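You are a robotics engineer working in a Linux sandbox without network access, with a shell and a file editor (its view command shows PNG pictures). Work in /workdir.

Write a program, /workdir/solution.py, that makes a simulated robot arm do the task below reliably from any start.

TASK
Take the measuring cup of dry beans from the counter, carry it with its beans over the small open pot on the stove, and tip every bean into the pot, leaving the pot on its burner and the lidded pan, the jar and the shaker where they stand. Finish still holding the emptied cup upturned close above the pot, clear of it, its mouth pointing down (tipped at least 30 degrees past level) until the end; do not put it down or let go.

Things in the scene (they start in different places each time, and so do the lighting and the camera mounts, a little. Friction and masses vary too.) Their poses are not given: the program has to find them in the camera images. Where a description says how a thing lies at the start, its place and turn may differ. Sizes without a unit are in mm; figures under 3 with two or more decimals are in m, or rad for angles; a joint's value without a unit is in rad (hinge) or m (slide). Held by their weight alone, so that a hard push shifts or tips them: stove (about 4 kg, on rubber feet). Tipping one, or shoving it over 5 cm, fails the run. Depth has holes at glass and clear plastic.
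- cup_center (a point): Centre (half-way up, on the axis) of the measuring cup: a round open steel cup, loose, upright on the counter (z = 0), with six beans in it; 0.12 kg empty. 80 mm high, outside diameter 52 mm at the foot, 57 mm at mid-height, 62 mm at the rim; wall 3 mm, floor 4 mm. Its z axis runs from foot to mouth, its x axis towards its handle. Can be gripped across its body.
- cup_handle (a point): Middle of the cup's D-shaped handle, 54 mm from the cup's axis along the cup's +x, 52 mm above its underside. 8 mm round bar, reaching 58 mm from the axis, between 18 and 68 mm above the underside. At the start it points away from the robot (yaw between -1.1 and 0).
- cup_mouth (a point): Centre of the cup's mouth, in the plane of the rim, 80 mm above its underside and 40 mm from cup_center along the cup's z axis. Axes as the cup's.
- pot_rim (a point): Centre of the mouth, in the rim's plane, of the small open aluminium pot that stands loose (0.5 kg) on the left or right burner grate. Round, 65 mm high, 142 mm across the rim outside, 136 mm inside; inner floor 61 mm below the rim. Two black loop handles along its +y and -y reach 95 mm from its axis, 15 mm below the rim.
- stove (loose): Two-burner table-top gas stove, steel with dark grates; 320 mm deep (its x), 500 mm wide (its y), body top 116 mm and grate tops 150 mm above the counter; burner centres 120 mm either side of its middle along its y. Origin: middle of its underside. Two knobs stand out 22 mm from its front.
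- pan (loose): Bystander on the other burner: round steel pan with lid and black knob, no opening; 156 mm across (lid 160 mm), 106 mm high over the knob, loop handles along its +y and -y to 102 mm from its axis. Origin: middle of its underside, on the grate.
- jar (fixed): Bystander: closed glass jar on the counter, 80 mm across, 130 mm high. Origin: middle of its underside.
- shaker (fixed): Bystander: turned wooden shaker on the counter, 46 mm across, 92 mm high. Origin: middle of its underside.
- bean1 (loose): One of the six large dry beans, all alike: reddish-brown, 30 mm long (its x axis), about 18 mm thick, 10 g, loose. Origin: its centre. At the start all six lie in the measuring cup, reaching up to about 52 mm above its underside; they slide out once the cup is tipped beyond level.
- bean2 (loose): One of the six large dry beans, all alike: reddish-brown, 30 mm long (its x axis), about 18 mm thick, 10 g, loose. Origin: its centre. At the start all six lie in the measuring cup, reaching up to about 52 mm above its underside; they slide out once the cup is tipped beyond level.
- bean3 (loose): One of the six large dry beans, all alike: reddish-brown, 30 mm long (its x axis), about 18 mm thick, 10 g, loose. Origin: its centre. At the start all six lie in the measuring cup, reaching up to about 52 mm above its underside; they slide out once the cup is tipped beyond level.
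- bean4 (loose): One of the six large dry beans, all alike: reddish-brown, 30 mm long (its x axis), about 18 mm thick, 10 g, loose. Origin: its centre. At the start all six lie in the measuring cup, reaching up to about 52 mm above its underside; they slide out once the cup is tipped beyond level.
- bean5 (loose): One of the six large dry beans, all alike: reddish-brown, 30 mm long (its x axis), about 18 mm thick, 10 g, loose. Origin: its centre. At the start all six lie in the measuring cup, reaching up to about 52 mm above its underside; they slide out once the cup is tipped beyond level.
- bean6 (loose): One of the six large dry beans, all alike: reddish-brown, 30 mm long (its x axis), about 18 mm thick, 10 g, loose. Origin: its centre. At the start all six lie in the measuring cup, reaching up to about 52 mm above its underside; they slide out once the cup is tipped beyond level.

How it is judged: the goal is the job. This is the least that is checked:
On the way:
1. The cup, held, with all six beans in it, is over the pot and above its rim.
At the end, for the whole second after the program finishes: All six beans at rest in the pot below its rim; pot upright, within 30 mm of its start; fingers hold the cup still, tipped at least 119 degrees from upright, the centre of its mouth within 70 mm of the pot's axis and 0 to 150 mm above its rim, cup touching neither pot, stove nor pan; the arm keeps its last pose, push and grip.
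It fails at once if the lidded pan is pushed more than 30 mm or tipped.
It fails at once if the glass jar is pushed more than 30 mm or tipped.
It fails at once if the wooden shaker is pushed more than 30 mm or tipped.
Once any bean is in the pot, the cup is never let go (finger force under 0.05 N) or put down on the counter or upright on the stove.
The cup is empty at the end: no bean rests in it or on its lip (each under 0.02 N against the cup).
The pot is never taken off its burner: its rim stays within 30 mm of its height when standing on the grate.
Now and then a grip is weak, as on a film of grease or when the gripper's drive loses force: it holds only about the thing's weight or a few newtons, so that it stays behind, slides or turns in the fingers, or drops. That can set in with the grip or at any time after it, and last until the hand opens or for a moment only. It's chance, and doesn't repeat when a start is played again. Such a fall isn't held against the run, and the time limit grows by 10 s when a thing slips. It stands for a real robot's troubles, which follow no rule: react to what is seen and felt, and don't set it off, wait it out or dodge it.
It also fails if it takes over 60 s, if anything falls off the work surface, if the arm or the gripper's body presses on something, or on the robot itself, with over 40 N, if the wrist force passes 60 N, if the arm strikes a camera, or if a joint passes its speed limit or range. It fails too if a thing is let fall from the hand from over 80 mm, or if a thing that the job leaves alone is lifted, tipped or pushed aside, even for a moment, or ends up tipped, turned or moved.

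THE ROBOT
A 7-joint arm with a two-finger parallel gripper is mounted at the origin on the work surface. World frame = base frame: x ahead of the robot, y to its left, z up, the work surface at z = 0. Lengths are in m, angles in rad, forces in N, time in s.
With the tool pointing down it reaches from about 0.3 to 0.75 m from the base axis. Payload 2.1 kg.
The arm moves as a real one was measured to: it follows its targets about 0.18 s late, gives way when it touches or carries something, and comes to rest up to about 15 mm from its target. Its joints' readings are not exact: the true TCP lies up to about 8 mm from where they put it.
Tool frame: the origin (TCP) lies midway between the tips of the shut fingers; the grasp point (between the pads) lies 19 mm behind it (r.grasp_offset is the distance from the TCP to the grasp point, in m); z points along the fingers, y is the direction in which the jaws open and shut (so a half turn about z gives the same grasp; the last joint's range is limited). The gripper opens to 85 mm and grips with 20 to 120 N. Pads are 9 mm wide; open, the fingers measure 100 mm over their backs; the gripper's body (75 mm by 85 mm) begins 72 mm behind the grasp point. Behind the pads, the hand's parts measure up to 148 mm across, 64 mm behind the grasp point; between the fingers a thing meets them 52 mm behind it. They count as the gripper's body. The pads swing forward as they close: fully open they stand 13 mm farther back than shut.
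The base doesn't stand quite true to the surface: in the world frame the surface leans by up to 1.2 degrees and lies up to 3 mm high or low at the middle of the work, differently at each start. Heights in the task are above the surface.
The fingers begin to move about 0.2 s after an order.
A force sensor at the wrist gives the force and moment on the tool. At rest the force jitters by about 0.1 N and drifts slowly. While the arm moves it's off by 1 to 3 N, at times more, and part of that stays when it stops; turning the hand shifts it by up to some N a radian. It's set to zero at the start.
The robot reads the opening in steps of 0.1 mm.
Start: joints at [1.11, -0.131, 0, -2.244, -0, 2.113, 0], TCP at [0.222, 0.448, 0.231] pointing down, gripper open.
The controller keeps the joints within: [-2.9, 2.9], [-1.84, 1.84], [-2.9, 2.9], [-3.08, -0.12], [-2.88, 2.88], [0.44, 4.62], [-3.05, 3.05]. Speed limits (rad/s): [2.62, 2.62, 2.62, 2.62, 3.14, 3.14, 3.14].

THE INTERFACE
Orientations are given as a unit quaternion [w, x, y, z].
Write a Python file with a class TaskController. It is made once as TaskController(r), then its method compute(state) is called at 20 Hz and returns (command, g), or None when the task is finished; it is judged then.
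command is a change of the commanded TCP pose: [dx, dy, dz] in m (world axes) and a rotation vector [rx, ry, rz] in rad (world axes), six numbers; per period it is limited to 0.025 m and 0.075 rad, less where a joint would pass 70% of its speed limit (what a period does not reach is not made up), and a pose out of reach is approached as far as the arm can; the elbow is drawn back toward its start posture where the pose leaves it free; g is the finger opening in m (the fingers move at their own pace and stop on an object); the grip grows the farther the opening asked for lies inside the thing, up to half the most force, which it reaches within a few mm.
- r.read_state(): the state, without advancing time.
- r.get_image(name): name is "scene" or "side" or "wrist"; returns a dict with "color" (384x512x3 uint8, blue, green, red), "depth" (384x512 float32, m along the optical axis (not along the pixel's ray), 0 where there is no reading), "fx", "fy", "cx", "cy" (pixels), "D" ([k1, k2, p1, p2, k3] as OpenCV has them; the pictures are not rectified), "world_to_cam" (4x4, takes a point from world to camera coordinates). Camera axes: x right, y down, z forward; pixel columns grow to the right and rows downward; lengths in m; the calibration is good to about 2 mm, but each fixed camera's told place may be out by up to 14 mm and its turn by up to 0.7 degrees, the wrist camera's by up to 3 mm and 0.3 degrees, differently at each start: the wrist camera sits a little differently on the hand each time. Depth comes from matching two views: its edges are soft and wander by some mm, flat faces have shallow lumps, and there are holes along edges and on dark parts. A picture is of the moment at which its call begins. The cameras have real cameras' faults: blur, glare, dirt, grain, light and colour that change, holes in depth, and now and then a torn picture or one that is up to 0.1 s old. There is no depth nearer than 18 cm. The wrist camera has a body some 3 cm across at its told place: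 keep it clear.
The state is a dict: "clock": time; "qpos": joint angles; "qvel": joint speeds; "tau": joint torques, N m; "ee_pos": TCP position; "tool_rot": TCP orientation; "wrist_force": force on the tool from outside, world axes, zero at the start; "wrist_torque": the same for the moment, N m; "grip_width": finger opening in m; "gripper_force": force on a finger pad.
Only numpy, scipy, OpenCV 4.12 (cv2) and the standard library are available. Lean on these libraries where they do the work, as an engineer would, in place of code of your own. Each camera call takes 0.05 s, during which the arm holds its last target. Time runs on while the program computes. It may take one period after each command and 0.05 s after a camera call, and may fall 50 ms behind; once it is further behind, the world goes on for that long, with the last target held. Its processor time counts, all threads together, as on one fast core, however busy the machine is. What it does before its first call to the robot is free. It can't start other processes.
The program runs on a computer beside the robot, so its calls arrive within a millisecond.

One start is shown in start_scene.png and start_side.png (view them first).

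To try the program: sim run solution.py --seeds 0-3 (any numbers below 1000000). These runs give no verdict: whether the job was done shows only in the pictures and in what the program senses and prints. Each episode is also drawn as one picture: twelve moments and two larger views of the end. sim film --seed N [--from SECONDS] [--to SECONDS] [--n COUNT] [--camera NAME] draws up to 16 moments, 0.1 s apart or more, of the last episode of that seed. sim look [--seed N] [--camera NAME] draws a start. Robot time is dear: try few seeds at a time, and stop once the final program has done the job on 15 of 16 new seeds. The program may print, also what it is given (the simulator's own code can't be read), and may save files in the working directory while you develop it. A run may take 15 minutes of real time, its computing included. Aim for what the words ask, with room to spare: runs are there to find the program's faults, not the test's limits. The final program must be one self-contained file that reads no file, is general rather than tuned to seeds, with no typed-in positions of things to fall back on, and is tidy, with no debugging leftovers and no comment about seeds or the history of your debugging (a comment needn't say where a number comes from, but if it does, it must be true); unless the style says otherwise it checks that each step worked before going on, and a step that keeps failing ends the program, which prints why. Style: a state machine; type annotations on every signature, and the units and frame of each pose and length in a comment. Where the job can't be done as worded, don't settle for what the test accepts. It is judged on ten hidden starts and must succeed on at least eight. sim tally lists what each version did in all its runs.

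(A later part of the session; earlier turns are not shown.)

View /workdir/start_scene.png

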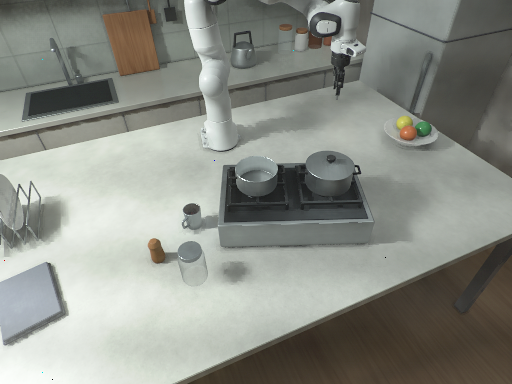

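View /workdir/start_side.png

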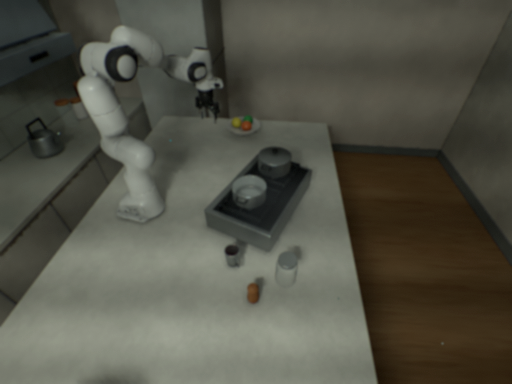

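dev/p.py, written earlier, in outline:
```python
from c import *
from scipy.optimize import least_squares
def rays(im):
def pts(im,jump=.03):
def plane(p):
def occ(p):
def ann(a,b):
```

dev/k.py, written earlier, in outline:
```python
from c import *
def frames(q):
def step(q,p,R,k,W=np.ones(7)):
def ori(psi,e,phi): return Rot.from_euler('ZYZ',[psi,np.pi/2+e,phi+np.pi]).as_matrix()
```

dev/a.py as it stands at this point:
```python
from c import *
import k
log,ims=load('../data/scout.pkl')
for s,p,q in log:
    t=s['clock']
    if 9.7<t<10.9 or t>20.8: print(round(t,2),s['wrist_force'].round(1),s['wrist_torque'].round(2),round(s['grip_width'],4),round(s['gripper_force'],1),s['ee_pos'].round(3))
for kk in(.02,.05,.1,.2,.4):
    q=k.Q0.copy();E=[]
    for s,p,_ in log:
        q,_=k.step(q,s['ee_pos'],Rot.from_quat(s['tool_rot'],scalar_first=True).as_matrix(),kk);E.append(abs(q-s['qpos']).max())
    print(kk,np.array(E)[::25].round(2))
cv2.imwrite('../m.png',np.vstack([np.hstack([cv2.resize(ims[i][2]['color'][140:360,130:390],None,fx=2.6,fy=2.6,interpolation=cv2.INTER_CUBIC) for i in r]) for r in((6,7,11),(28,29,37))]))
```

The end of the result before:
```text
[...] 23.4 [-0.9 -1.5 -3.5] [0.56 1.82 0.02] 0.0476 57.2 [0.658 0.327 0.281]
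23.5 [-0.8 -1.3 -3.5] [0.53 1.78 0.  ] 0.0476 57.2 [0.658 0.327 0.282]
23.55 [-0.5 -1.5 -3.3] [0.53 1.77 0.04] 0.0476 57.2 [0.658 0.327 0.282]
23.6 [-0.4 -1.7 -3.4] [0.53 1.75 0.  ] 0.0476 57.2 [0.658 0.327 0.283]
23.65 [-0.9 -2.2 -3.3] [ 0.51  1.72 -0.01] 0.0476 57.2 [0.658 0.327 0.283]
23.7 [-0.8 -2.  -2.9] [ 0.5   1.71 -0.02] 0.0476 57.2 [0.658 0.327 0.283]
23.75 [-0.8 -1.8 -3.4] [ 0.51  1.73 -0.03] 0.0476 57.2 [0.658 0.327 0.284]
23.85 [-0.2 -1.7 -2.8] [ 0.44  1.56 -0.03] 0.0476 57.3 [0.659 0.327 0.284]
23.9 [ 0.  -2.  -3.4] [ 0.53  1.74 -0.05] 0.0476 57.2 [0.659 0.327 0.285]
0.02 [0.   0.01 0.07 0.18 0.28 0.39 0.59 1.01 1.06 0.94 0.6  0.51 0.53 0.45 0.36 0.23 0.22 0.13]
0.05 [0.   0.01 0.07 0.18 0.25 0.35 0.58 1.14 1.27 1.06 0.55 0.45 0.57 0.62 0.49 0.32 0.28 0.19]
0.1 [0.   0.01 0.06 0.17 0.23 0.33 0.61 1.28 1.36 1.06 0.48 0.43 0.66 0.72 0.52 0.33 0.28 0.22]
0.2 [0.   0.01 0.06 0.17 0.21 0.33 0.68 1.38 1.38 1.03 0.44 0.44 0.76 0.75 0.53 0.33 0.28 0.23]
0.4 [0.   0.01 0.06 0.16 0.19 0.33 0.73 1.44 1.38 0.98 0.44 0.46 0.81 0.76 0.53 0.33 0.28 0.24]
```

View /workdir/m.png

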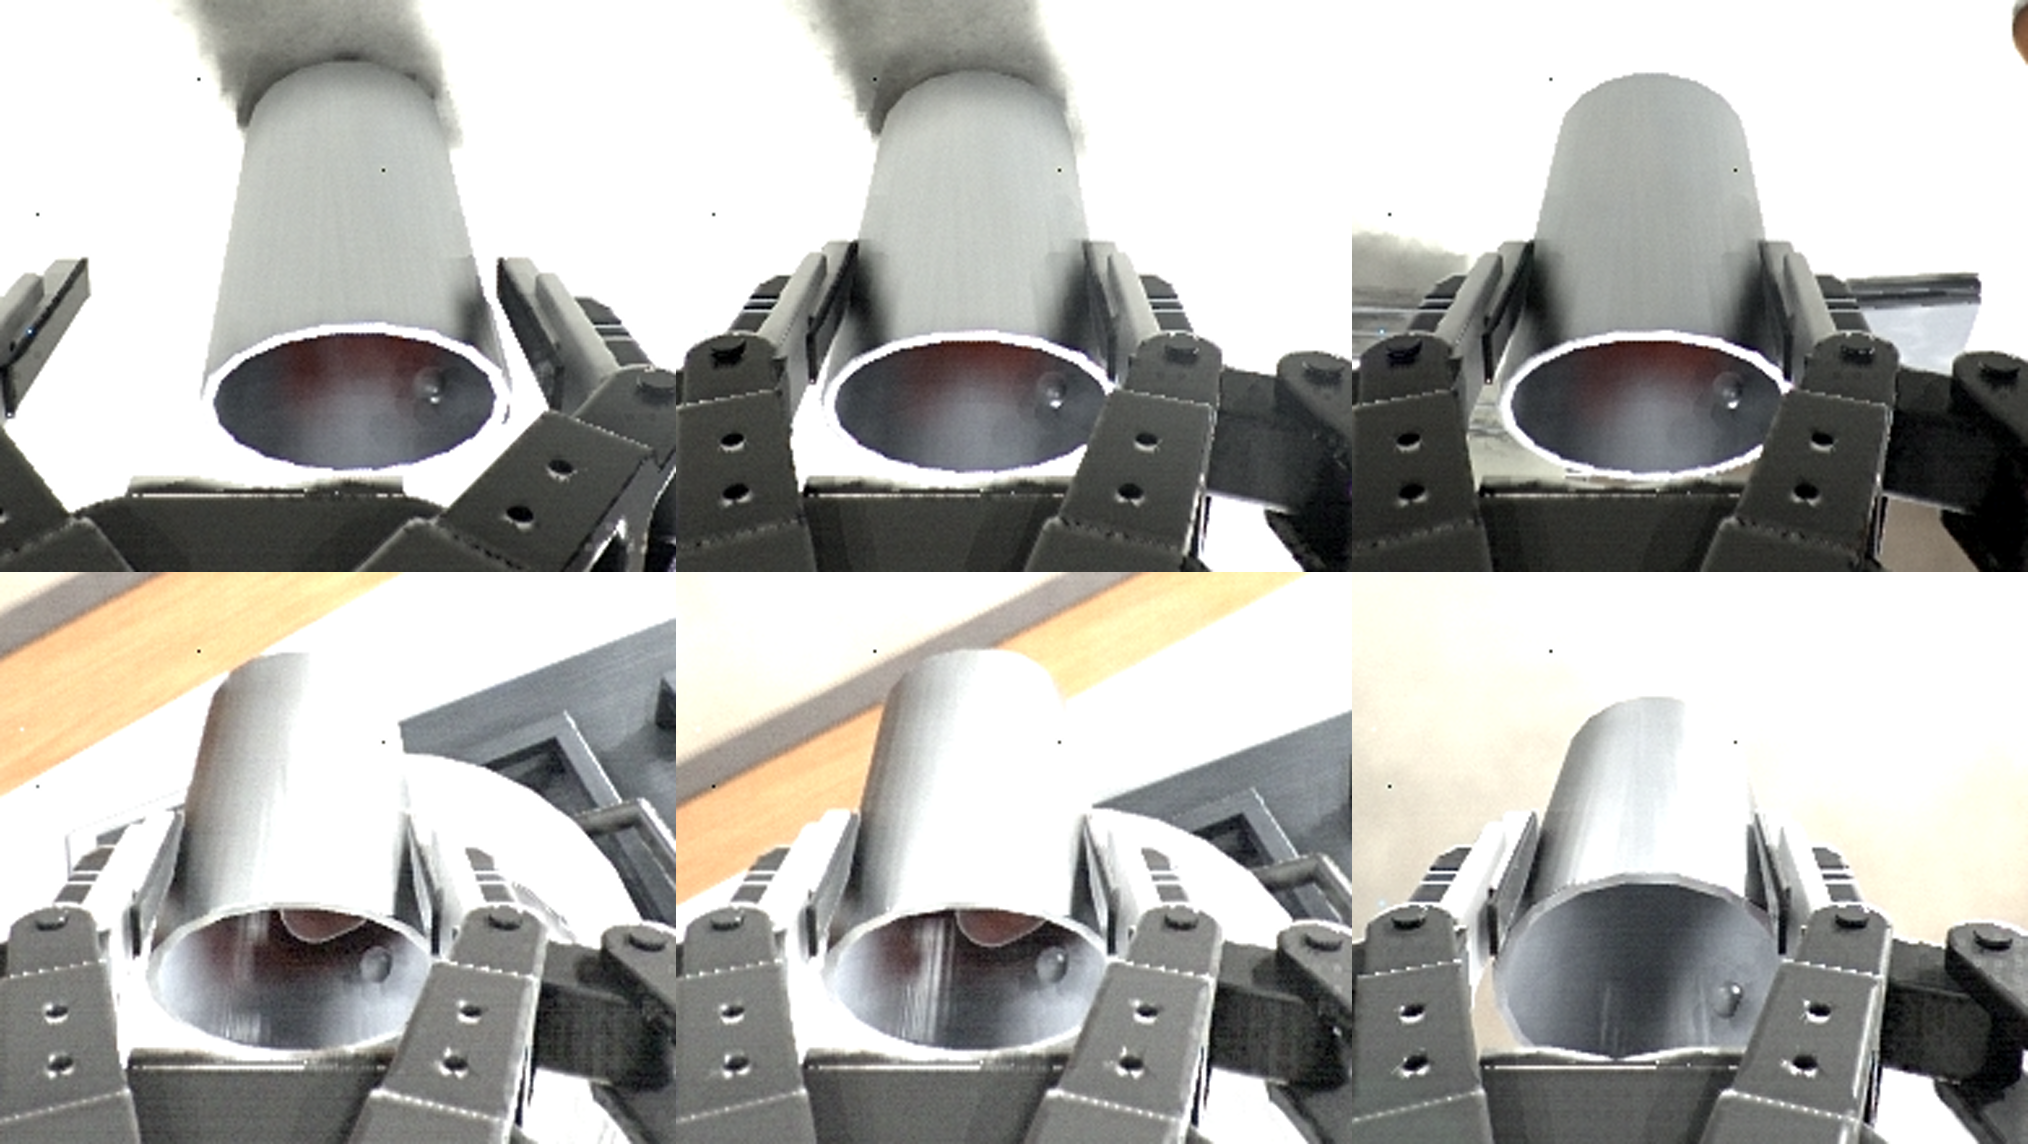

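```bash
cd /workdir/dev; cat > a.py <<'E'
from p import *
import k
log,ims=load('../data/scout.pkl')
QQ=np.array([s['qpos'] for s,_,_ in log]);tt=np.array([s['clock'] for s,_,_ in log])
# null-space motion per step versus pull
rows=[]
for i in range(0,len(QQ)-6,6):
    q=(QQ[i]+QQ[i+6])/2;F=k.frames(q);tp=F[6,:3,3]+.2984*F[6,:3,2];z=F[:,:3,2]
    J=np.vstack([np.cross(z,tp-F[:,:3,3]).T,z.T]);n=np.linalg.svd(J)[2][-1];n*=np.sign(n[0])
    print(round(tt[i],1),q.round(2),'n',n.round(2),'v',round(n@(QQ[i+6]-QQ[i])/(6),4),'pull',round(n@(k.Q0-q),2),round(-n[2]*q[2],2))
for i in(2,3,4,5):
    tag,s,im=ims[i];p=pts(im,.03);c=plane(p);h=p[:,2]-p[:,:2]@c[:2]-c[2]
    m=(h>.012)&(h<.085)&(np.hypot(p[:,0]-.31,p[:,1]+.306)<.07);q=p[m];h=h[m]
    f=lambda x:np.hypot(q[:,0]-x[0],q[:,1]-x[1])-(.026+h/16)
    def g(x):
        r=f(x);return np.where(r>0,r,np.minimum(r+.003,0))
    x=least_squares(g,[.31,-.306],loss='cauchy',f_scale=.001).x
    print(tag,c,x,np.percentile(f(x),[10,25,50,75,90]),np.percentile(h,[90,99]),c@[*x,1])
s=ims[7][1];print(s['ee_pos']-.0187*Rot.from_quat(s['tool_rot'],scalar_first=True).as_matrix()[:,2])
p=pts(ims[0][2]);p=p[np.hypot(p[:,0]-.616,p[:,1]-.346)<.085];print(np.histogram(p[:,2],np.arange(.14,.25,.004)))
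E
python3 a.py
```

```text
0.0 [ 1.11 -0.13 -0.   -2.24  0.    2.11  0.  ] n [ 0.71 -0.   -0.69 -0.   -0.11  0.    0.08] v -0.0001 pull 0.0 -0.0
0.3 [ 1.1  -0.16 -0.   -2.21  0.    2.08  0.01] n [ 0.71 -0.   -0.68 -0.   -0.13  0.    0.1 ] v -0.0005 pull 0.0 -0.0
0.6 [ 1.09 -0.22 -0.01 -2.14 -0.    1.99  0.02] n [ 0.72 -0.   -0.66  0.   -0.16 -0.    0.12] v -0.0006 pull 0.01 -0.01
0.9 [ 1.07 -0.25 -0.02 -2.08 -0.    1.93  0.04] n [ 0.72 -0.   -0.65  0.   -0.18 -0.    0.14] v -0.0006 pull 0.01 -0.01
1.2 [ 1.03 -0.25 -0.06 -2.07 -0.01  1.92  0.04] n [ 0.72 -0.01 -0.65  0.   -0.18 -0.    0.14] v -0.0008 pull 0.01 -0.04
1.5 [ 0.94 -0.2  -0.13 -2.04 -0.02  1.96  0.04] n [ 0.72 -0.02 -0.66  0.   -0.15 -0.    0.12] v -0.0029 pull 0.02 -0.09
1.8 [ 0.85 -0.1  -0.21 -1.95 -0.02  2.01  0.03] n [ 0.72 -0.01 -0.69  0.   -0.08 -0.    0.06] v -0.0052 pull 0.04 -0.14
2.1 [ 0.77  0.01 -0.24 -1.85 -0.01  2.02  0.03] n [ 0.71  0.   -0.71 -0.    0.01  0.   -0.  ] v -0.0048 pull 0.07 -0.17
2.4 [ 0.74  0.05 -0.23 -1.8  -0.01  2.03  0.03] n [ 0.7   0.01 -0.71 -0.    0.04  0.   -0.03] v -0.0039 pull 0.09 -0.17
2.7 [ 0.72  0.05 -0.22 -1.8  -0.01  2.02  0.03] n [ 0.7   0.01 -0.71 -0.    0.05  0.   -0.03] v -0.0051 pull 0.12 -0.15
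3.1 [ 0.67  0.   -0.21 -1.85 -0.02  2.01  0.09] n [ 0.71  0.   -0.71 -0.    0.    0.   -0.  ] v -0.0086 pull 0.16 -0.15
3.4 [ 0.56 -0.15 -0.23 -2.   -0.06  1.98  0.21] n [ 0.72 -0.02 -0.68  0.   -0.12 -0.01  0.09] v -0.0079 pull 0.21 -0.16
3.7 [ 0.43 -0.31 -0.26 -2.14 -0.11  1.93  0.33] n [ 0.72 -0.06 -0.63  0.01 -0.23 -0.02  0.18] v -0.0085 pull 0.22 -0.17
4.0 [ 0.33 -0.4  -0.27 -2.22 -0.13  1.92  0.38] n [ 0.71 -0.07 -0.6   0.01 -0.27 -0.03  0.22] v -0.0065 pull 0.24 -0.16
4.3 [ 0.24 -0.43 -0.27 -2.28 -0.14  1.93  0.41] n [ 0.7  -0.08 -0.6   0.01 -0.29 -0.04  0.24] v -0.0108 pull 0.28 -0.16
4.6 [ 0.1  -0.47 -0.3  -2.38 -0.18  1.97  0.42] n [ 0.69 -0.09 -0.59  0.01 -0.32 -0.05  0.27] v -0.0116 pull 0.31 -0.18
4.9 [-0.07 -0.5  -0.36 -2.48 -0.22  2.06  0.43] n [ 0.66 -0.12 -0.59  0.02 -0.35 -0.07  0.29] v -0.0113 pull 0.33 -0.21
5.2 [-0.22 -0.48 -0.41 -2.53 -0.24  2.15  0.43] n [ 0.64 -0.13 -0.59  0.02 -0.36 -0.07  0.28] v -0.0116 pull 0.37 -0.25
5.5 [-0.31 -0.43 -0.42 -2.53 -0.24  2.2   0.43] n [ 0.64 -0.12 -0.61  0.02 -0.35 -0.07  0.27] v -0.0081 pull 0.43 -0.26
5.8 [-0.36 -0.41 -0.39 -2.53 -0.24  2.22  0.43] n [ 0.65 -0.1  -0.62  0.02 -0.34 -0.06  0.26] v -0.0117 pull 0.5 -0.24
6.2 [-0.41 -0.41 -0.34 -2.55 -0.23  2.24  0.43] n [ 0.65 -0.09 -0.62  0.02 -0.34 -0.06  0.26] v -0.0111 pull 0.57 -0.21
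6.5 [-0.48 -0.42 -0.25 -2.63 -0.25  2.37  0.53] n [ 0.62 -0.06 -0.62  0.02 -0.37 -0.06  0.28] v -0.0139 pull 0.61 -0.16
6.8 [-0.6  -0.44 -0.08 -2.78 -0.36  2.56  0.79] n [ 0.57 -0.01 -0.61  0.03 -0.44 -0.09  0.31] v -0.0076 pull 0.56 -0.05
7.1 [-0.75 -0.46  0.14 -2.9  -0.52  2.71  1.14] n [ 0.5   0.05 -0.59  0.04 -0.51 -0.12  0.35] v -0.004 pull 0.46 0.08
7.4 [-0.85 -0.47  0.29 -2.95 -0.63  2.77  1.35] n [ 0.47  0.08 -0.57  0.05 -0.54 -0.14  0.37] v -0.0023 pull 0.4 0.16
7.7 [-0.88 -0.47  0.32 -2.96 -0.64  2.77  1.4 ] n [ 0.46  0.09 -0.57  0.06 -0.54 -0.14  0.37] v -0.0006 pull 0.39 0.18
8.1 [-0.91 -0.47  0.34 -2.96 -0.67  2.79  1.42] n [ 0.46  0.1  -0.56  0.06 -0.55 -0.15  0.38] v -0.0005 pull 0.39 0.19
8.4 [-1.04 -0.43  0.42 -2.96 -0.81  2.85  1.52] n [ 0.47  0.12 -0.56  0.07 -0.53 -0.17  0.37] v 0.0013 pull 0.46 0.24
8.7 [-1.25 -0.31  0.55 -2.91 -1.14  2.92  1.78] n [ 0.59  0.13 -0.63  0.05 -0.35 -0.2   0.24] v 0.0077 pull 1.14 0.35
9.0 [-1.36 -0.15  0.6  -2.81 -1.46  2.9   2.04] n [ 0.7   0.07 -0.7   0.01 -0.08 -0.12  0.03] v 0.0063 pull 2.06 0.42
9.3 [-1.36 -0.03  0.57 -2.75 -1.6   2.87  2.15] n [ 0.71  0.02 -0.71 -0.   -0.01 -0.03 -0.  ] v 0.0107 pull 2.15 0.4
9.6 [-1.31 -0.01  0.52 -2.73 -1.62  2.86  2.17] n [ 0.71  0.   -0.71 -0.   -0.   -0.   -0.  ] v 0.014 pull 2.08 0.36
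10.0 [-1.26 -0.    0.47 -2.73 -1.62  2.86  2.17] n [ 0.71  0.   -0.71 -0.   -0.   -0.   -0.  ] v 0.0103 pull 2.0 0.33
10.2 [-1.21 -0.    0.42 -2.73 -1.62  2.86  2.17] n [ 0.71  0.   -0.71 -0.   -0.   -0.   -0.  ] v 0.0103 pull 1.94 0.3
10.6 [-1.17 -0.    0.38 -2.73 -1.62  2.86  2.17] n [ 0.71  0.   -0.71 -0.   -0.   -0.   -0.  ] v 0.0093 pull 1.88 0.27
10.8 [-1.13 -0.    0.34 -2.73 -1.62  2.86  2.17] n [ 0.71  0.   -0.71 -0.   -0.   -0.   -0.  ] v 0.0086 pull 1.83 0.24
11.2 [-1.08 -0.06  0.3  -2.74 -1.42  2.86  1.99] n [ 0.71  0.02 -0.71  0.   -0.03 -0.04  0.01] v 0.0107 pull 1.71 0.21
11.6 [-0.95 -0.24  0.22 -2.78 -1.    2.8   1.62] n [ 0.66  0.04 -0.68  0.03 -0.24 -0.13  0.16] v 0.0047 pull 1.12 0.15
11.8 [-0.8  -0.46  0.12 -2.79 -0.67  2.63  1.3 ] n [ 0.58  0.05 -0.6   0.05 -0.43 -0.16  0.3 ] v -0.001 pull 0.61 0.07
12.2 [-0.71 -0.62  0.07 -2.74 -0.53  2.44  1.14] n [ 0.57  0.04 -0.55  0.04 -0.47 -0.16  0.34] v -0.0037 pull 0.54 0.04
12.6 [-0.69 -0.66  0.07 -2.69 -0.47  2.36  1.07] n [ 0.58  0.04 -0.54  0.04 -0.47 -0.16  0.35] v -0.0017 pull 0.56 0.04
12.9 [-0.63 -0.69  0.1  -2.68 -0.43  2.33  1.05] n [ 0.58  0.05 -0.53  0.04 -0.48 -0.15  0.36] v -0.0022 pull 0.56 0.05
13.2 [-0.52 -0.72  0.18 -2.68 -0.36  2.29  1.05] n [ 0.57  0.08 -0.51  0.03 -0.49 -0.13  0.37] v -0.0011 pull 0.54 0.09
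13.6 [-0.39 -0.74  0.27 -2.66 -0.29  2.27  1.04] n [ 0.57  0.11 -0.5   0.03 -0.5  -0.11  0.39] v 0.0011 pull 0.53 0.13
13.9 [-0.28 -0.71  0.34 -2.61 -0.26  2.26  1.04] n [ 0.57  0.14 -0.5   0.03 -0.5  -0.1   0.38] v 0.0044 pull 0.54 0.17
14.2 [-0.23 -0.66  0.37 -2.56 -0.25  2.26  1.04] n [ 0.59  0.14 -0.51  0.02 -0.48 -0.09  0.37] v 0.0028 pull 0.56 0.19
14.6 [-0.19 -0.6   0.39 -2.52 -0.25  2.26  1.06] n [ 0.6   0.15 -0.52  0.02 -0.46 -0.09  0.35] v 0.0036 pull 0.59 0.21
14.9 [-0.16 -0.5   0.46 -2.44 -0.28  2.27  1.1 ] n [ 0.63  0.15 -0.55  0.02 -0.42 -0.09  0.31] v 0.0059 pull 0.66 0.25
15.2 [-0.12 -0.31  0.54 -2.29 -0.37  2.28  1.17] n [ 0.68  0.13 -0.61  0.02 -0.31 -0.08  0.22] v 0.0121 pull 0.83 0.33
15.6 [-0.04 -0.07  0.59 -2.09 -0.51  2.27  1.25] n [ 0.71  0.03 -0.69  0.01 -0.07 -0.03  0.05] v 0.0155 pull 1.13 0.41
15.9 [ 0.06  0.13  0.57 -1.9  -0.62  2.23  1.28] n [ 0.68 -0.06 -0.72 -0.01  0.13  0.05 -0.07] v 0.0127 pull 1.31 0.41
16.2 [ 0.15  0.22  0.52 -1.81 -0.65  2.21  1.29] n [ 0.65 -0.08 -0.72 -0.02  0.2   0.09 -0.11] v 0.0172 pull 1.29 0.37
16.6 [ 0.22  0.24  0.45 -1.78 -0.65  2.21  1.28] n [ 0.64 -0.08 -0.72 -0.02  0.21  0.09 -0.12] v 0.013 pull 1.21 0.32
16.8 [ 0.27  0.24  0.4  -1.77 -0.65  2.21  1.15] n [ 0.64 -0.07 -0.72 -0.02  0.21  0.09 -0.11] v 0.0139 pull 1.12 0.29
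17.2 [ 0.3   0.24  0.37 -1.77 -0.64  2.21  0.85] n [ 0.64 -0.06 -0.72 -0.02  0.21  0.09 -0.11] v 0.012 pull 1.04 0.26
17.5 [ 0.31  0.24  0.35 -1.77 -0.62  2.21  0.43] n [ 0.64 -0.06 -0.72 -0.02  0.21  0.08 -0.11] v 0.0126 pull 0.97 0.25
17.8 [ 0.32  0.24  0.33 -1.76 -0.6   2.21 -0.06] n [ 0.64 -0.06 -0.72 -0.02  0.21  0.08 -0.11] v 0.0132 pull 0.89 0.24
18.2 [ 0.33  0.24  0.32 -1.76 -0.58  2.21 -0.52] n [ 0.64 -0.06 -0.72 -0.02  0.21  0.08 -0.12] v 0.0097 pull 0.82 0.23
18.5 [ 0.33  0.25  0.31 -1.75 -0.56  2.21 -0.96] n [ 0.64 -0.05 -0.72 -0.02  0.22  0.08 -0.12] v 0.0118 pull 0.76 0.22
18.8 [ 0.34  0.25  0.3  -1.75 -0.54  2.21 -1.35] n [ 0.64 -0.05 -0.72 -0.02  0.22  0.08 -0.12] v 0.0101 pull 0.69 0.22
19.2 [ 0.36  0.25  0.27 -1.74 -0.53  2.21 -1.57] n [ 0.64 -0.05 -0.72 -0.02  0.22  0.08 -0.12] v 0.0105 pull 0.62 0.2
19.5 [ 0.4   0.25  0.23 -1.74 -0.52  2.21 -1.64] n [ 0.64 -0.04 -0.72 -0.02  0.22  0.07 -0.12] v 0.0109 pull 0.56 0.17
19.8 [ 0.45  0.25  0.18 -1.76 -0.59  2.25 -1.6 ] n [ 0.64 -0.03 -0.72 -0.02  0.22  0.08 -0.12] v 0.0084 pull 0.5 0.13
20.2 [ 0.52  0.25  0.12 -1.81 -0.76  2.31 -1.46] n [ 0.65 -0.02 -0.72 -0.02  0.21  0.1  -0.11] v 0.0053 pull 0.47 0.09
20.6 [ 0.6   0.25  0.06 -1.87 -1.02  2.34 -1.23] n [ 0.65 -0.01 -0.72 -0.02  0.18  0.12 -0.08] v 0.0039 pull 0.45 0.05
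20.9 [ 0.68  0.25  0.01 -1.94 -1.31  2.33 -0.97] n [ 0.66 -0.   -0.72 -0.01  0.15  0.13 -0.04] v 0.004 pull 0.42 0.01
21.2 [ 0.75  0.27 -0.03 -1.99 -1.56  2.24 -0.73] n [ 0.66  0.   -0.72 -0.    0.12  0.15 -0.  ] v 0.0039 pull 0.39 -0.02
21.6 [ 0.82  0.32 -0.06 -2.01 -1.75  2.1  -0.53] n [ 0.66  0.01 -0.72  0.01  0.13  0.18  0.03] v 0.0048 pull 0.38 -0.04
22.0 [ 0.88  0.39 -0.1  -2.02 -1.87  1.96 -0.4 ] n [ 0.65  0.03 -0.71  0.01  0.15  0.21  0.06] v 0.0065 pull 0.39 -0.07
22.3 [ 0.94  0.45 -0.15 -2.02 -1.94  1.86 -0.31] n [ 0.64  0.05 -0.71  0.02  0.18  0.23  0.07] v 0.0082 pull 0.4 -0.1
22.6 [ 0.99  0.49 -0.19 -2.02 -1.96  1.81 -0.27] n [ 0.63  0.06 -0.7   0.02  0.19  0.24  0.08] v 0.0089 pull 0.37 -0.13
23.0 [ 1.02  0.5  -0.23 -2.02 -1.96  1.8  -0.25] n [ 0.63  0.07 -0.7   0.02  0.2   0.25  0.09] v 0.0071 pull 0.33 -0.16
23.4 [ 1.05  0.5  -0.26 -2.02 -1.96  1.8  -0.24] n [ 0.63  0.09 -0.7   0.02  0.2   0.25  0.09] v 0.0064 pull 0.29 -0.18
cup [-0.0154 -0.0076  0.0048] [ 0.3138 -0.3178] [-0.0172 -0.0119 -0.0027 -0.0014 -0.0005] [0.0776 0.0801] 0.0023872133348584634
cup [-0.0152 -0.0077  0.0047] [ 0.3143 -0.3174] [-0.017  -0.0118 -0.0026 -0.001  -0.0002] [0.0772 0.08  ] 0.002363562034250704
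pre [-0.0156  0.0005  0.008 ] [ 0.3201 -0.3119] [-0.0029 -0.0024 -0.002  -0.0015 -0.001 ] [0.0778 0.08  ] 0.0028820686130207563
pre [-0.0156  0.0002  0.008 ] [ 0.3199 -0.3118] [-0.0027 -0.0024 -0.0019 -0.0015 -0.0011] [0.0775 0.08  ] 0.0029326564066922377
[ 0.3064 -0.3016  0.0631]
(array([   2,    4,   15,   99,  376, 1365, 4250,  206,  215,  242,  232,  248,  234,  243,  250,  281,  265,  251,  371,  347,  535,  358,    2,    0,    0,
          0,    0]), array([0.14 , 0.144, 0.148, 0.152, 0.156, 0.16 , 0.164, 0.168, 0.172, 0.176, 0.18 , 0.184, 0.188, 0.192, 0.196, 0.2  , 0.204, 0.208, 0.212, 0.216, 0.22 ,
       0.224, 0.228, 0.232, 0.236, 0.24 , 0.244, 0.248]))
```

```bash
cd /workdir/dev; cat > a.py <<'E'
from p import *
import k
log,ims=load('../data/scout.pkl')
QQ=np.array([s['qpos'] for s,_,_ in log]);X=[];Y=[];M=[]
for i in range(0,len(QQ)-6,3):
    q=(QQ[i]+QQ[i+6])/2;F=k.frames(q);tp=F[6,:3,3]+.2984*F[6,:3,2];z=F[:,:3,2]
    J=np.vstack([np.cross(z,tp-F[:,:3,3]).T,z.T]);n=np.linalg.svd(J)[2][-1];n*=np.sign(n[0])
    X.append(n*(k.Q0-q));Y.append(n@(QQ[i+6]-QQ[i])/6)
X=np.array(X);Y=np.array(Y);w=np.linalg.lstsq(X,Y,rcond=None)[0];print(w,(Y-X@w).std(),Y.std())
def sim(W):
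    q=k.Q0.copy();E=[]
    for s,p,_ in log:
        q,_=k.step(q,s['ee_pos'],Rot.from_quat(s['tool_rot'],scalar_first=True).as_matrix(),1,W);E.append(q-s['qpos'])
    return np.array(E)
for W in (w,[0,0,.04,0,0,0,0],[0,0,.05,0,0,0,0],[0,.04,.04,.04,0,0,0],[0,.05,.05,.05,.05,.05,0],[0,0,.05,0,.01,0,0]):
    print(W,abs(sim(np.array(W))).max(1)[::25].round(2))
x=least_squares(lambda W:sim(W).ravel(),w,max_nfev=10).x;print(x,abs(sim(x)).max(1)[::25].round(2))
def dv(d): return cv2.applyColorMap((np.clip((d-.15)/1.5,0,1)*255).astype(np.uint8),cv2.COLORMAP_TURBO)*(d>0)[...,None].astype(np.uint8)
I=[dv(ims[i][2]['depth']) for i in(9,11,15,18,21,25,29,33,37)]
cv2.imwrite('../m.png',np.vstack([np.hstack(I[i*3:i*3+3]) for i in range(3)]))
E
python3 a.py
```

View /workdir/m.png

```text
[-0.001   0.0051  0.0365 -0.0161  0.0278  0.0349 -0.0021] 0.001938191989558156 0.008044556254325846
[-0.001   0.0051  0.0365 -0.0161  0.0278  0.0349 -0.0021] [0.   0.   0.01 0.01 0.03 0.   0.03 0.03 0.03 0.02 0.03 0.02 0.05 0.02 0.01 0.02 0.   0.01]
[0, 0, 0.04, 0, 0, 0, 0] [0.   0.   0.02 0.   0.05 0.05 0.14 0.36 0.28 0.15 0.11 0.13 0.17 0.09 0.03 0.03 0.05 0.18]
[0, 0, 0.05, 0, 0, 0, 0] [0.   0.   0.03 0.02 0.01 0.02 0.08 0.32 0.28 0.16 0.11 0.15 0.21 0.15 0.09 0.03 0.02 0.16]
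[0, 0.04, 0.04, 0.04, 0, 0, 0] [0.   0.   0.02 0.   0.03 0.02 0.13 0.38 0.3  0.16 0.12 0.17 0.22 0.14 0.07 0.01 0.03 0.17]
[0, 0.05, 0.05, 0.05, 0.05, 0.05, 0] [0.   0.   0.03 0.03 0.04 0.1  0.06 0.23 0.05 0.01 0.04 0.01 0.05 0.15 0.17 0.14 0.15 0.12]
[0, 0, 0.05, 0, 0.01, 0, 0] [0.   0.   0.03 0.03 0.   0.03 0.04 0.19 0.21 0.12 0.07 0.09 0.15 0.13 0.09 0.05 0.02 0.1 ]
[-0.0005  0.0206  0.0382 -0.0983  0.0275  0.0545 -0.0012] [0.   0.   0.01 0.   0.02 0.02 0.01 0.03 0.02 0.01 0.03 0.01 0.01 0.01 0.01 0.01 0.   0.  ]
```

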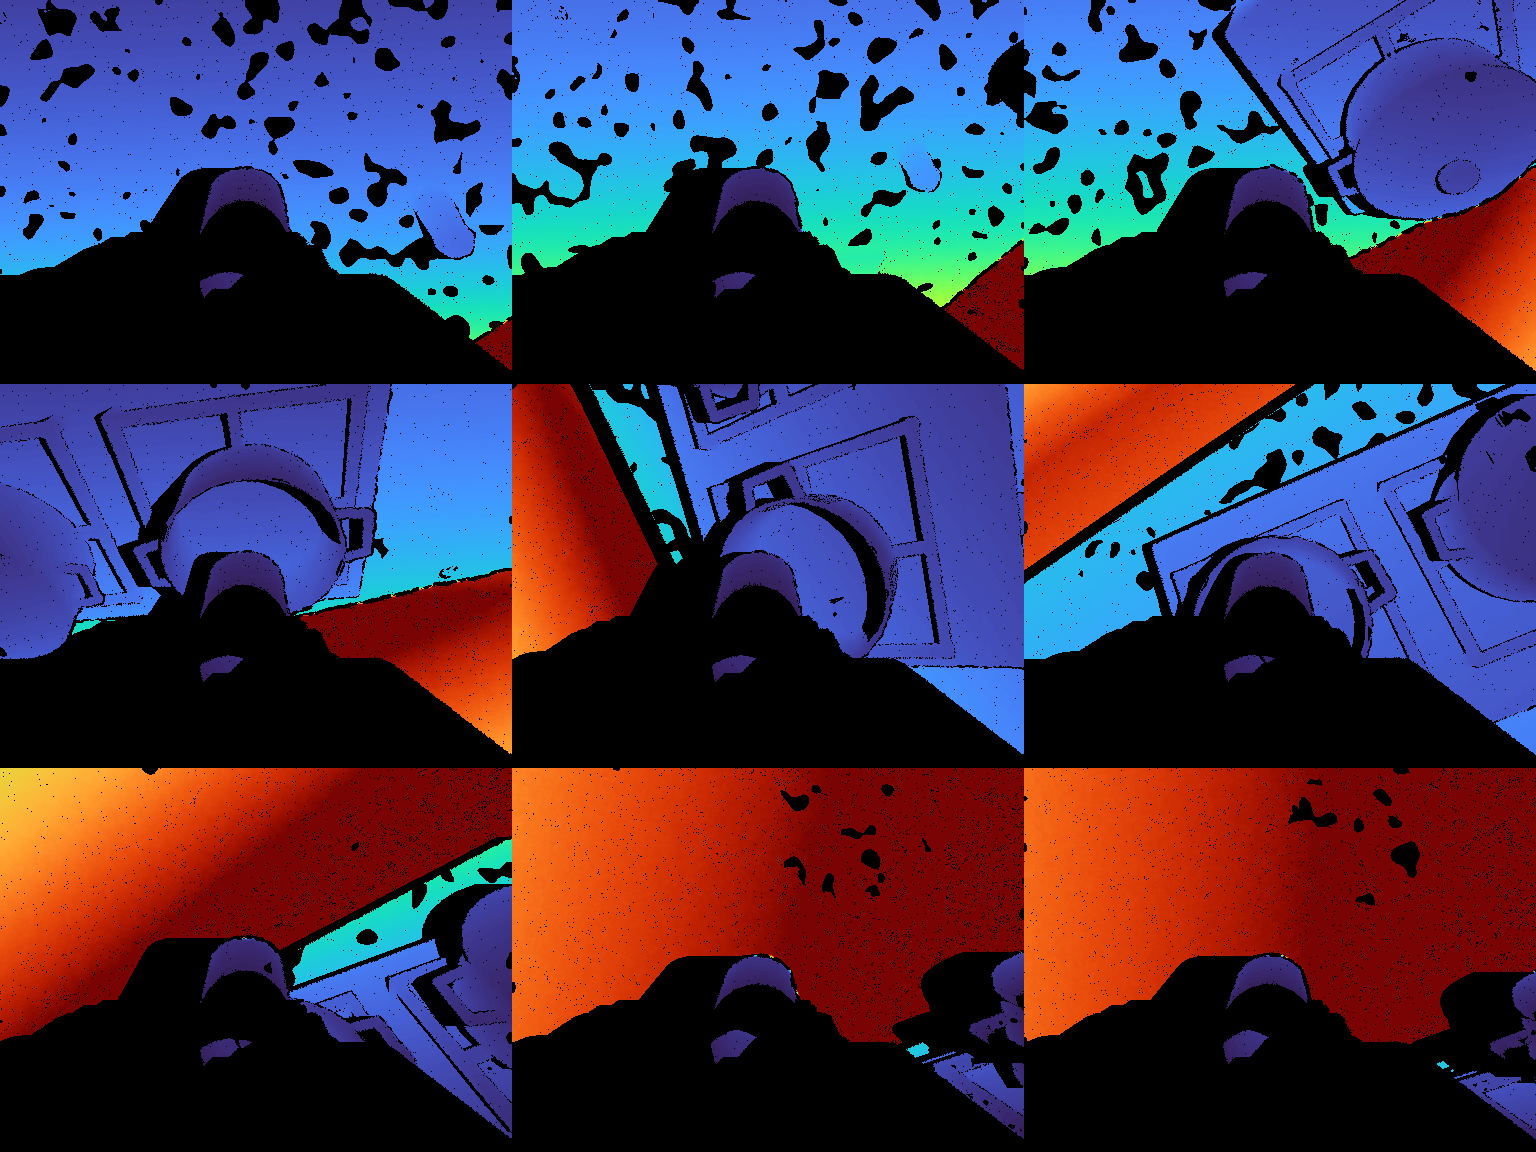

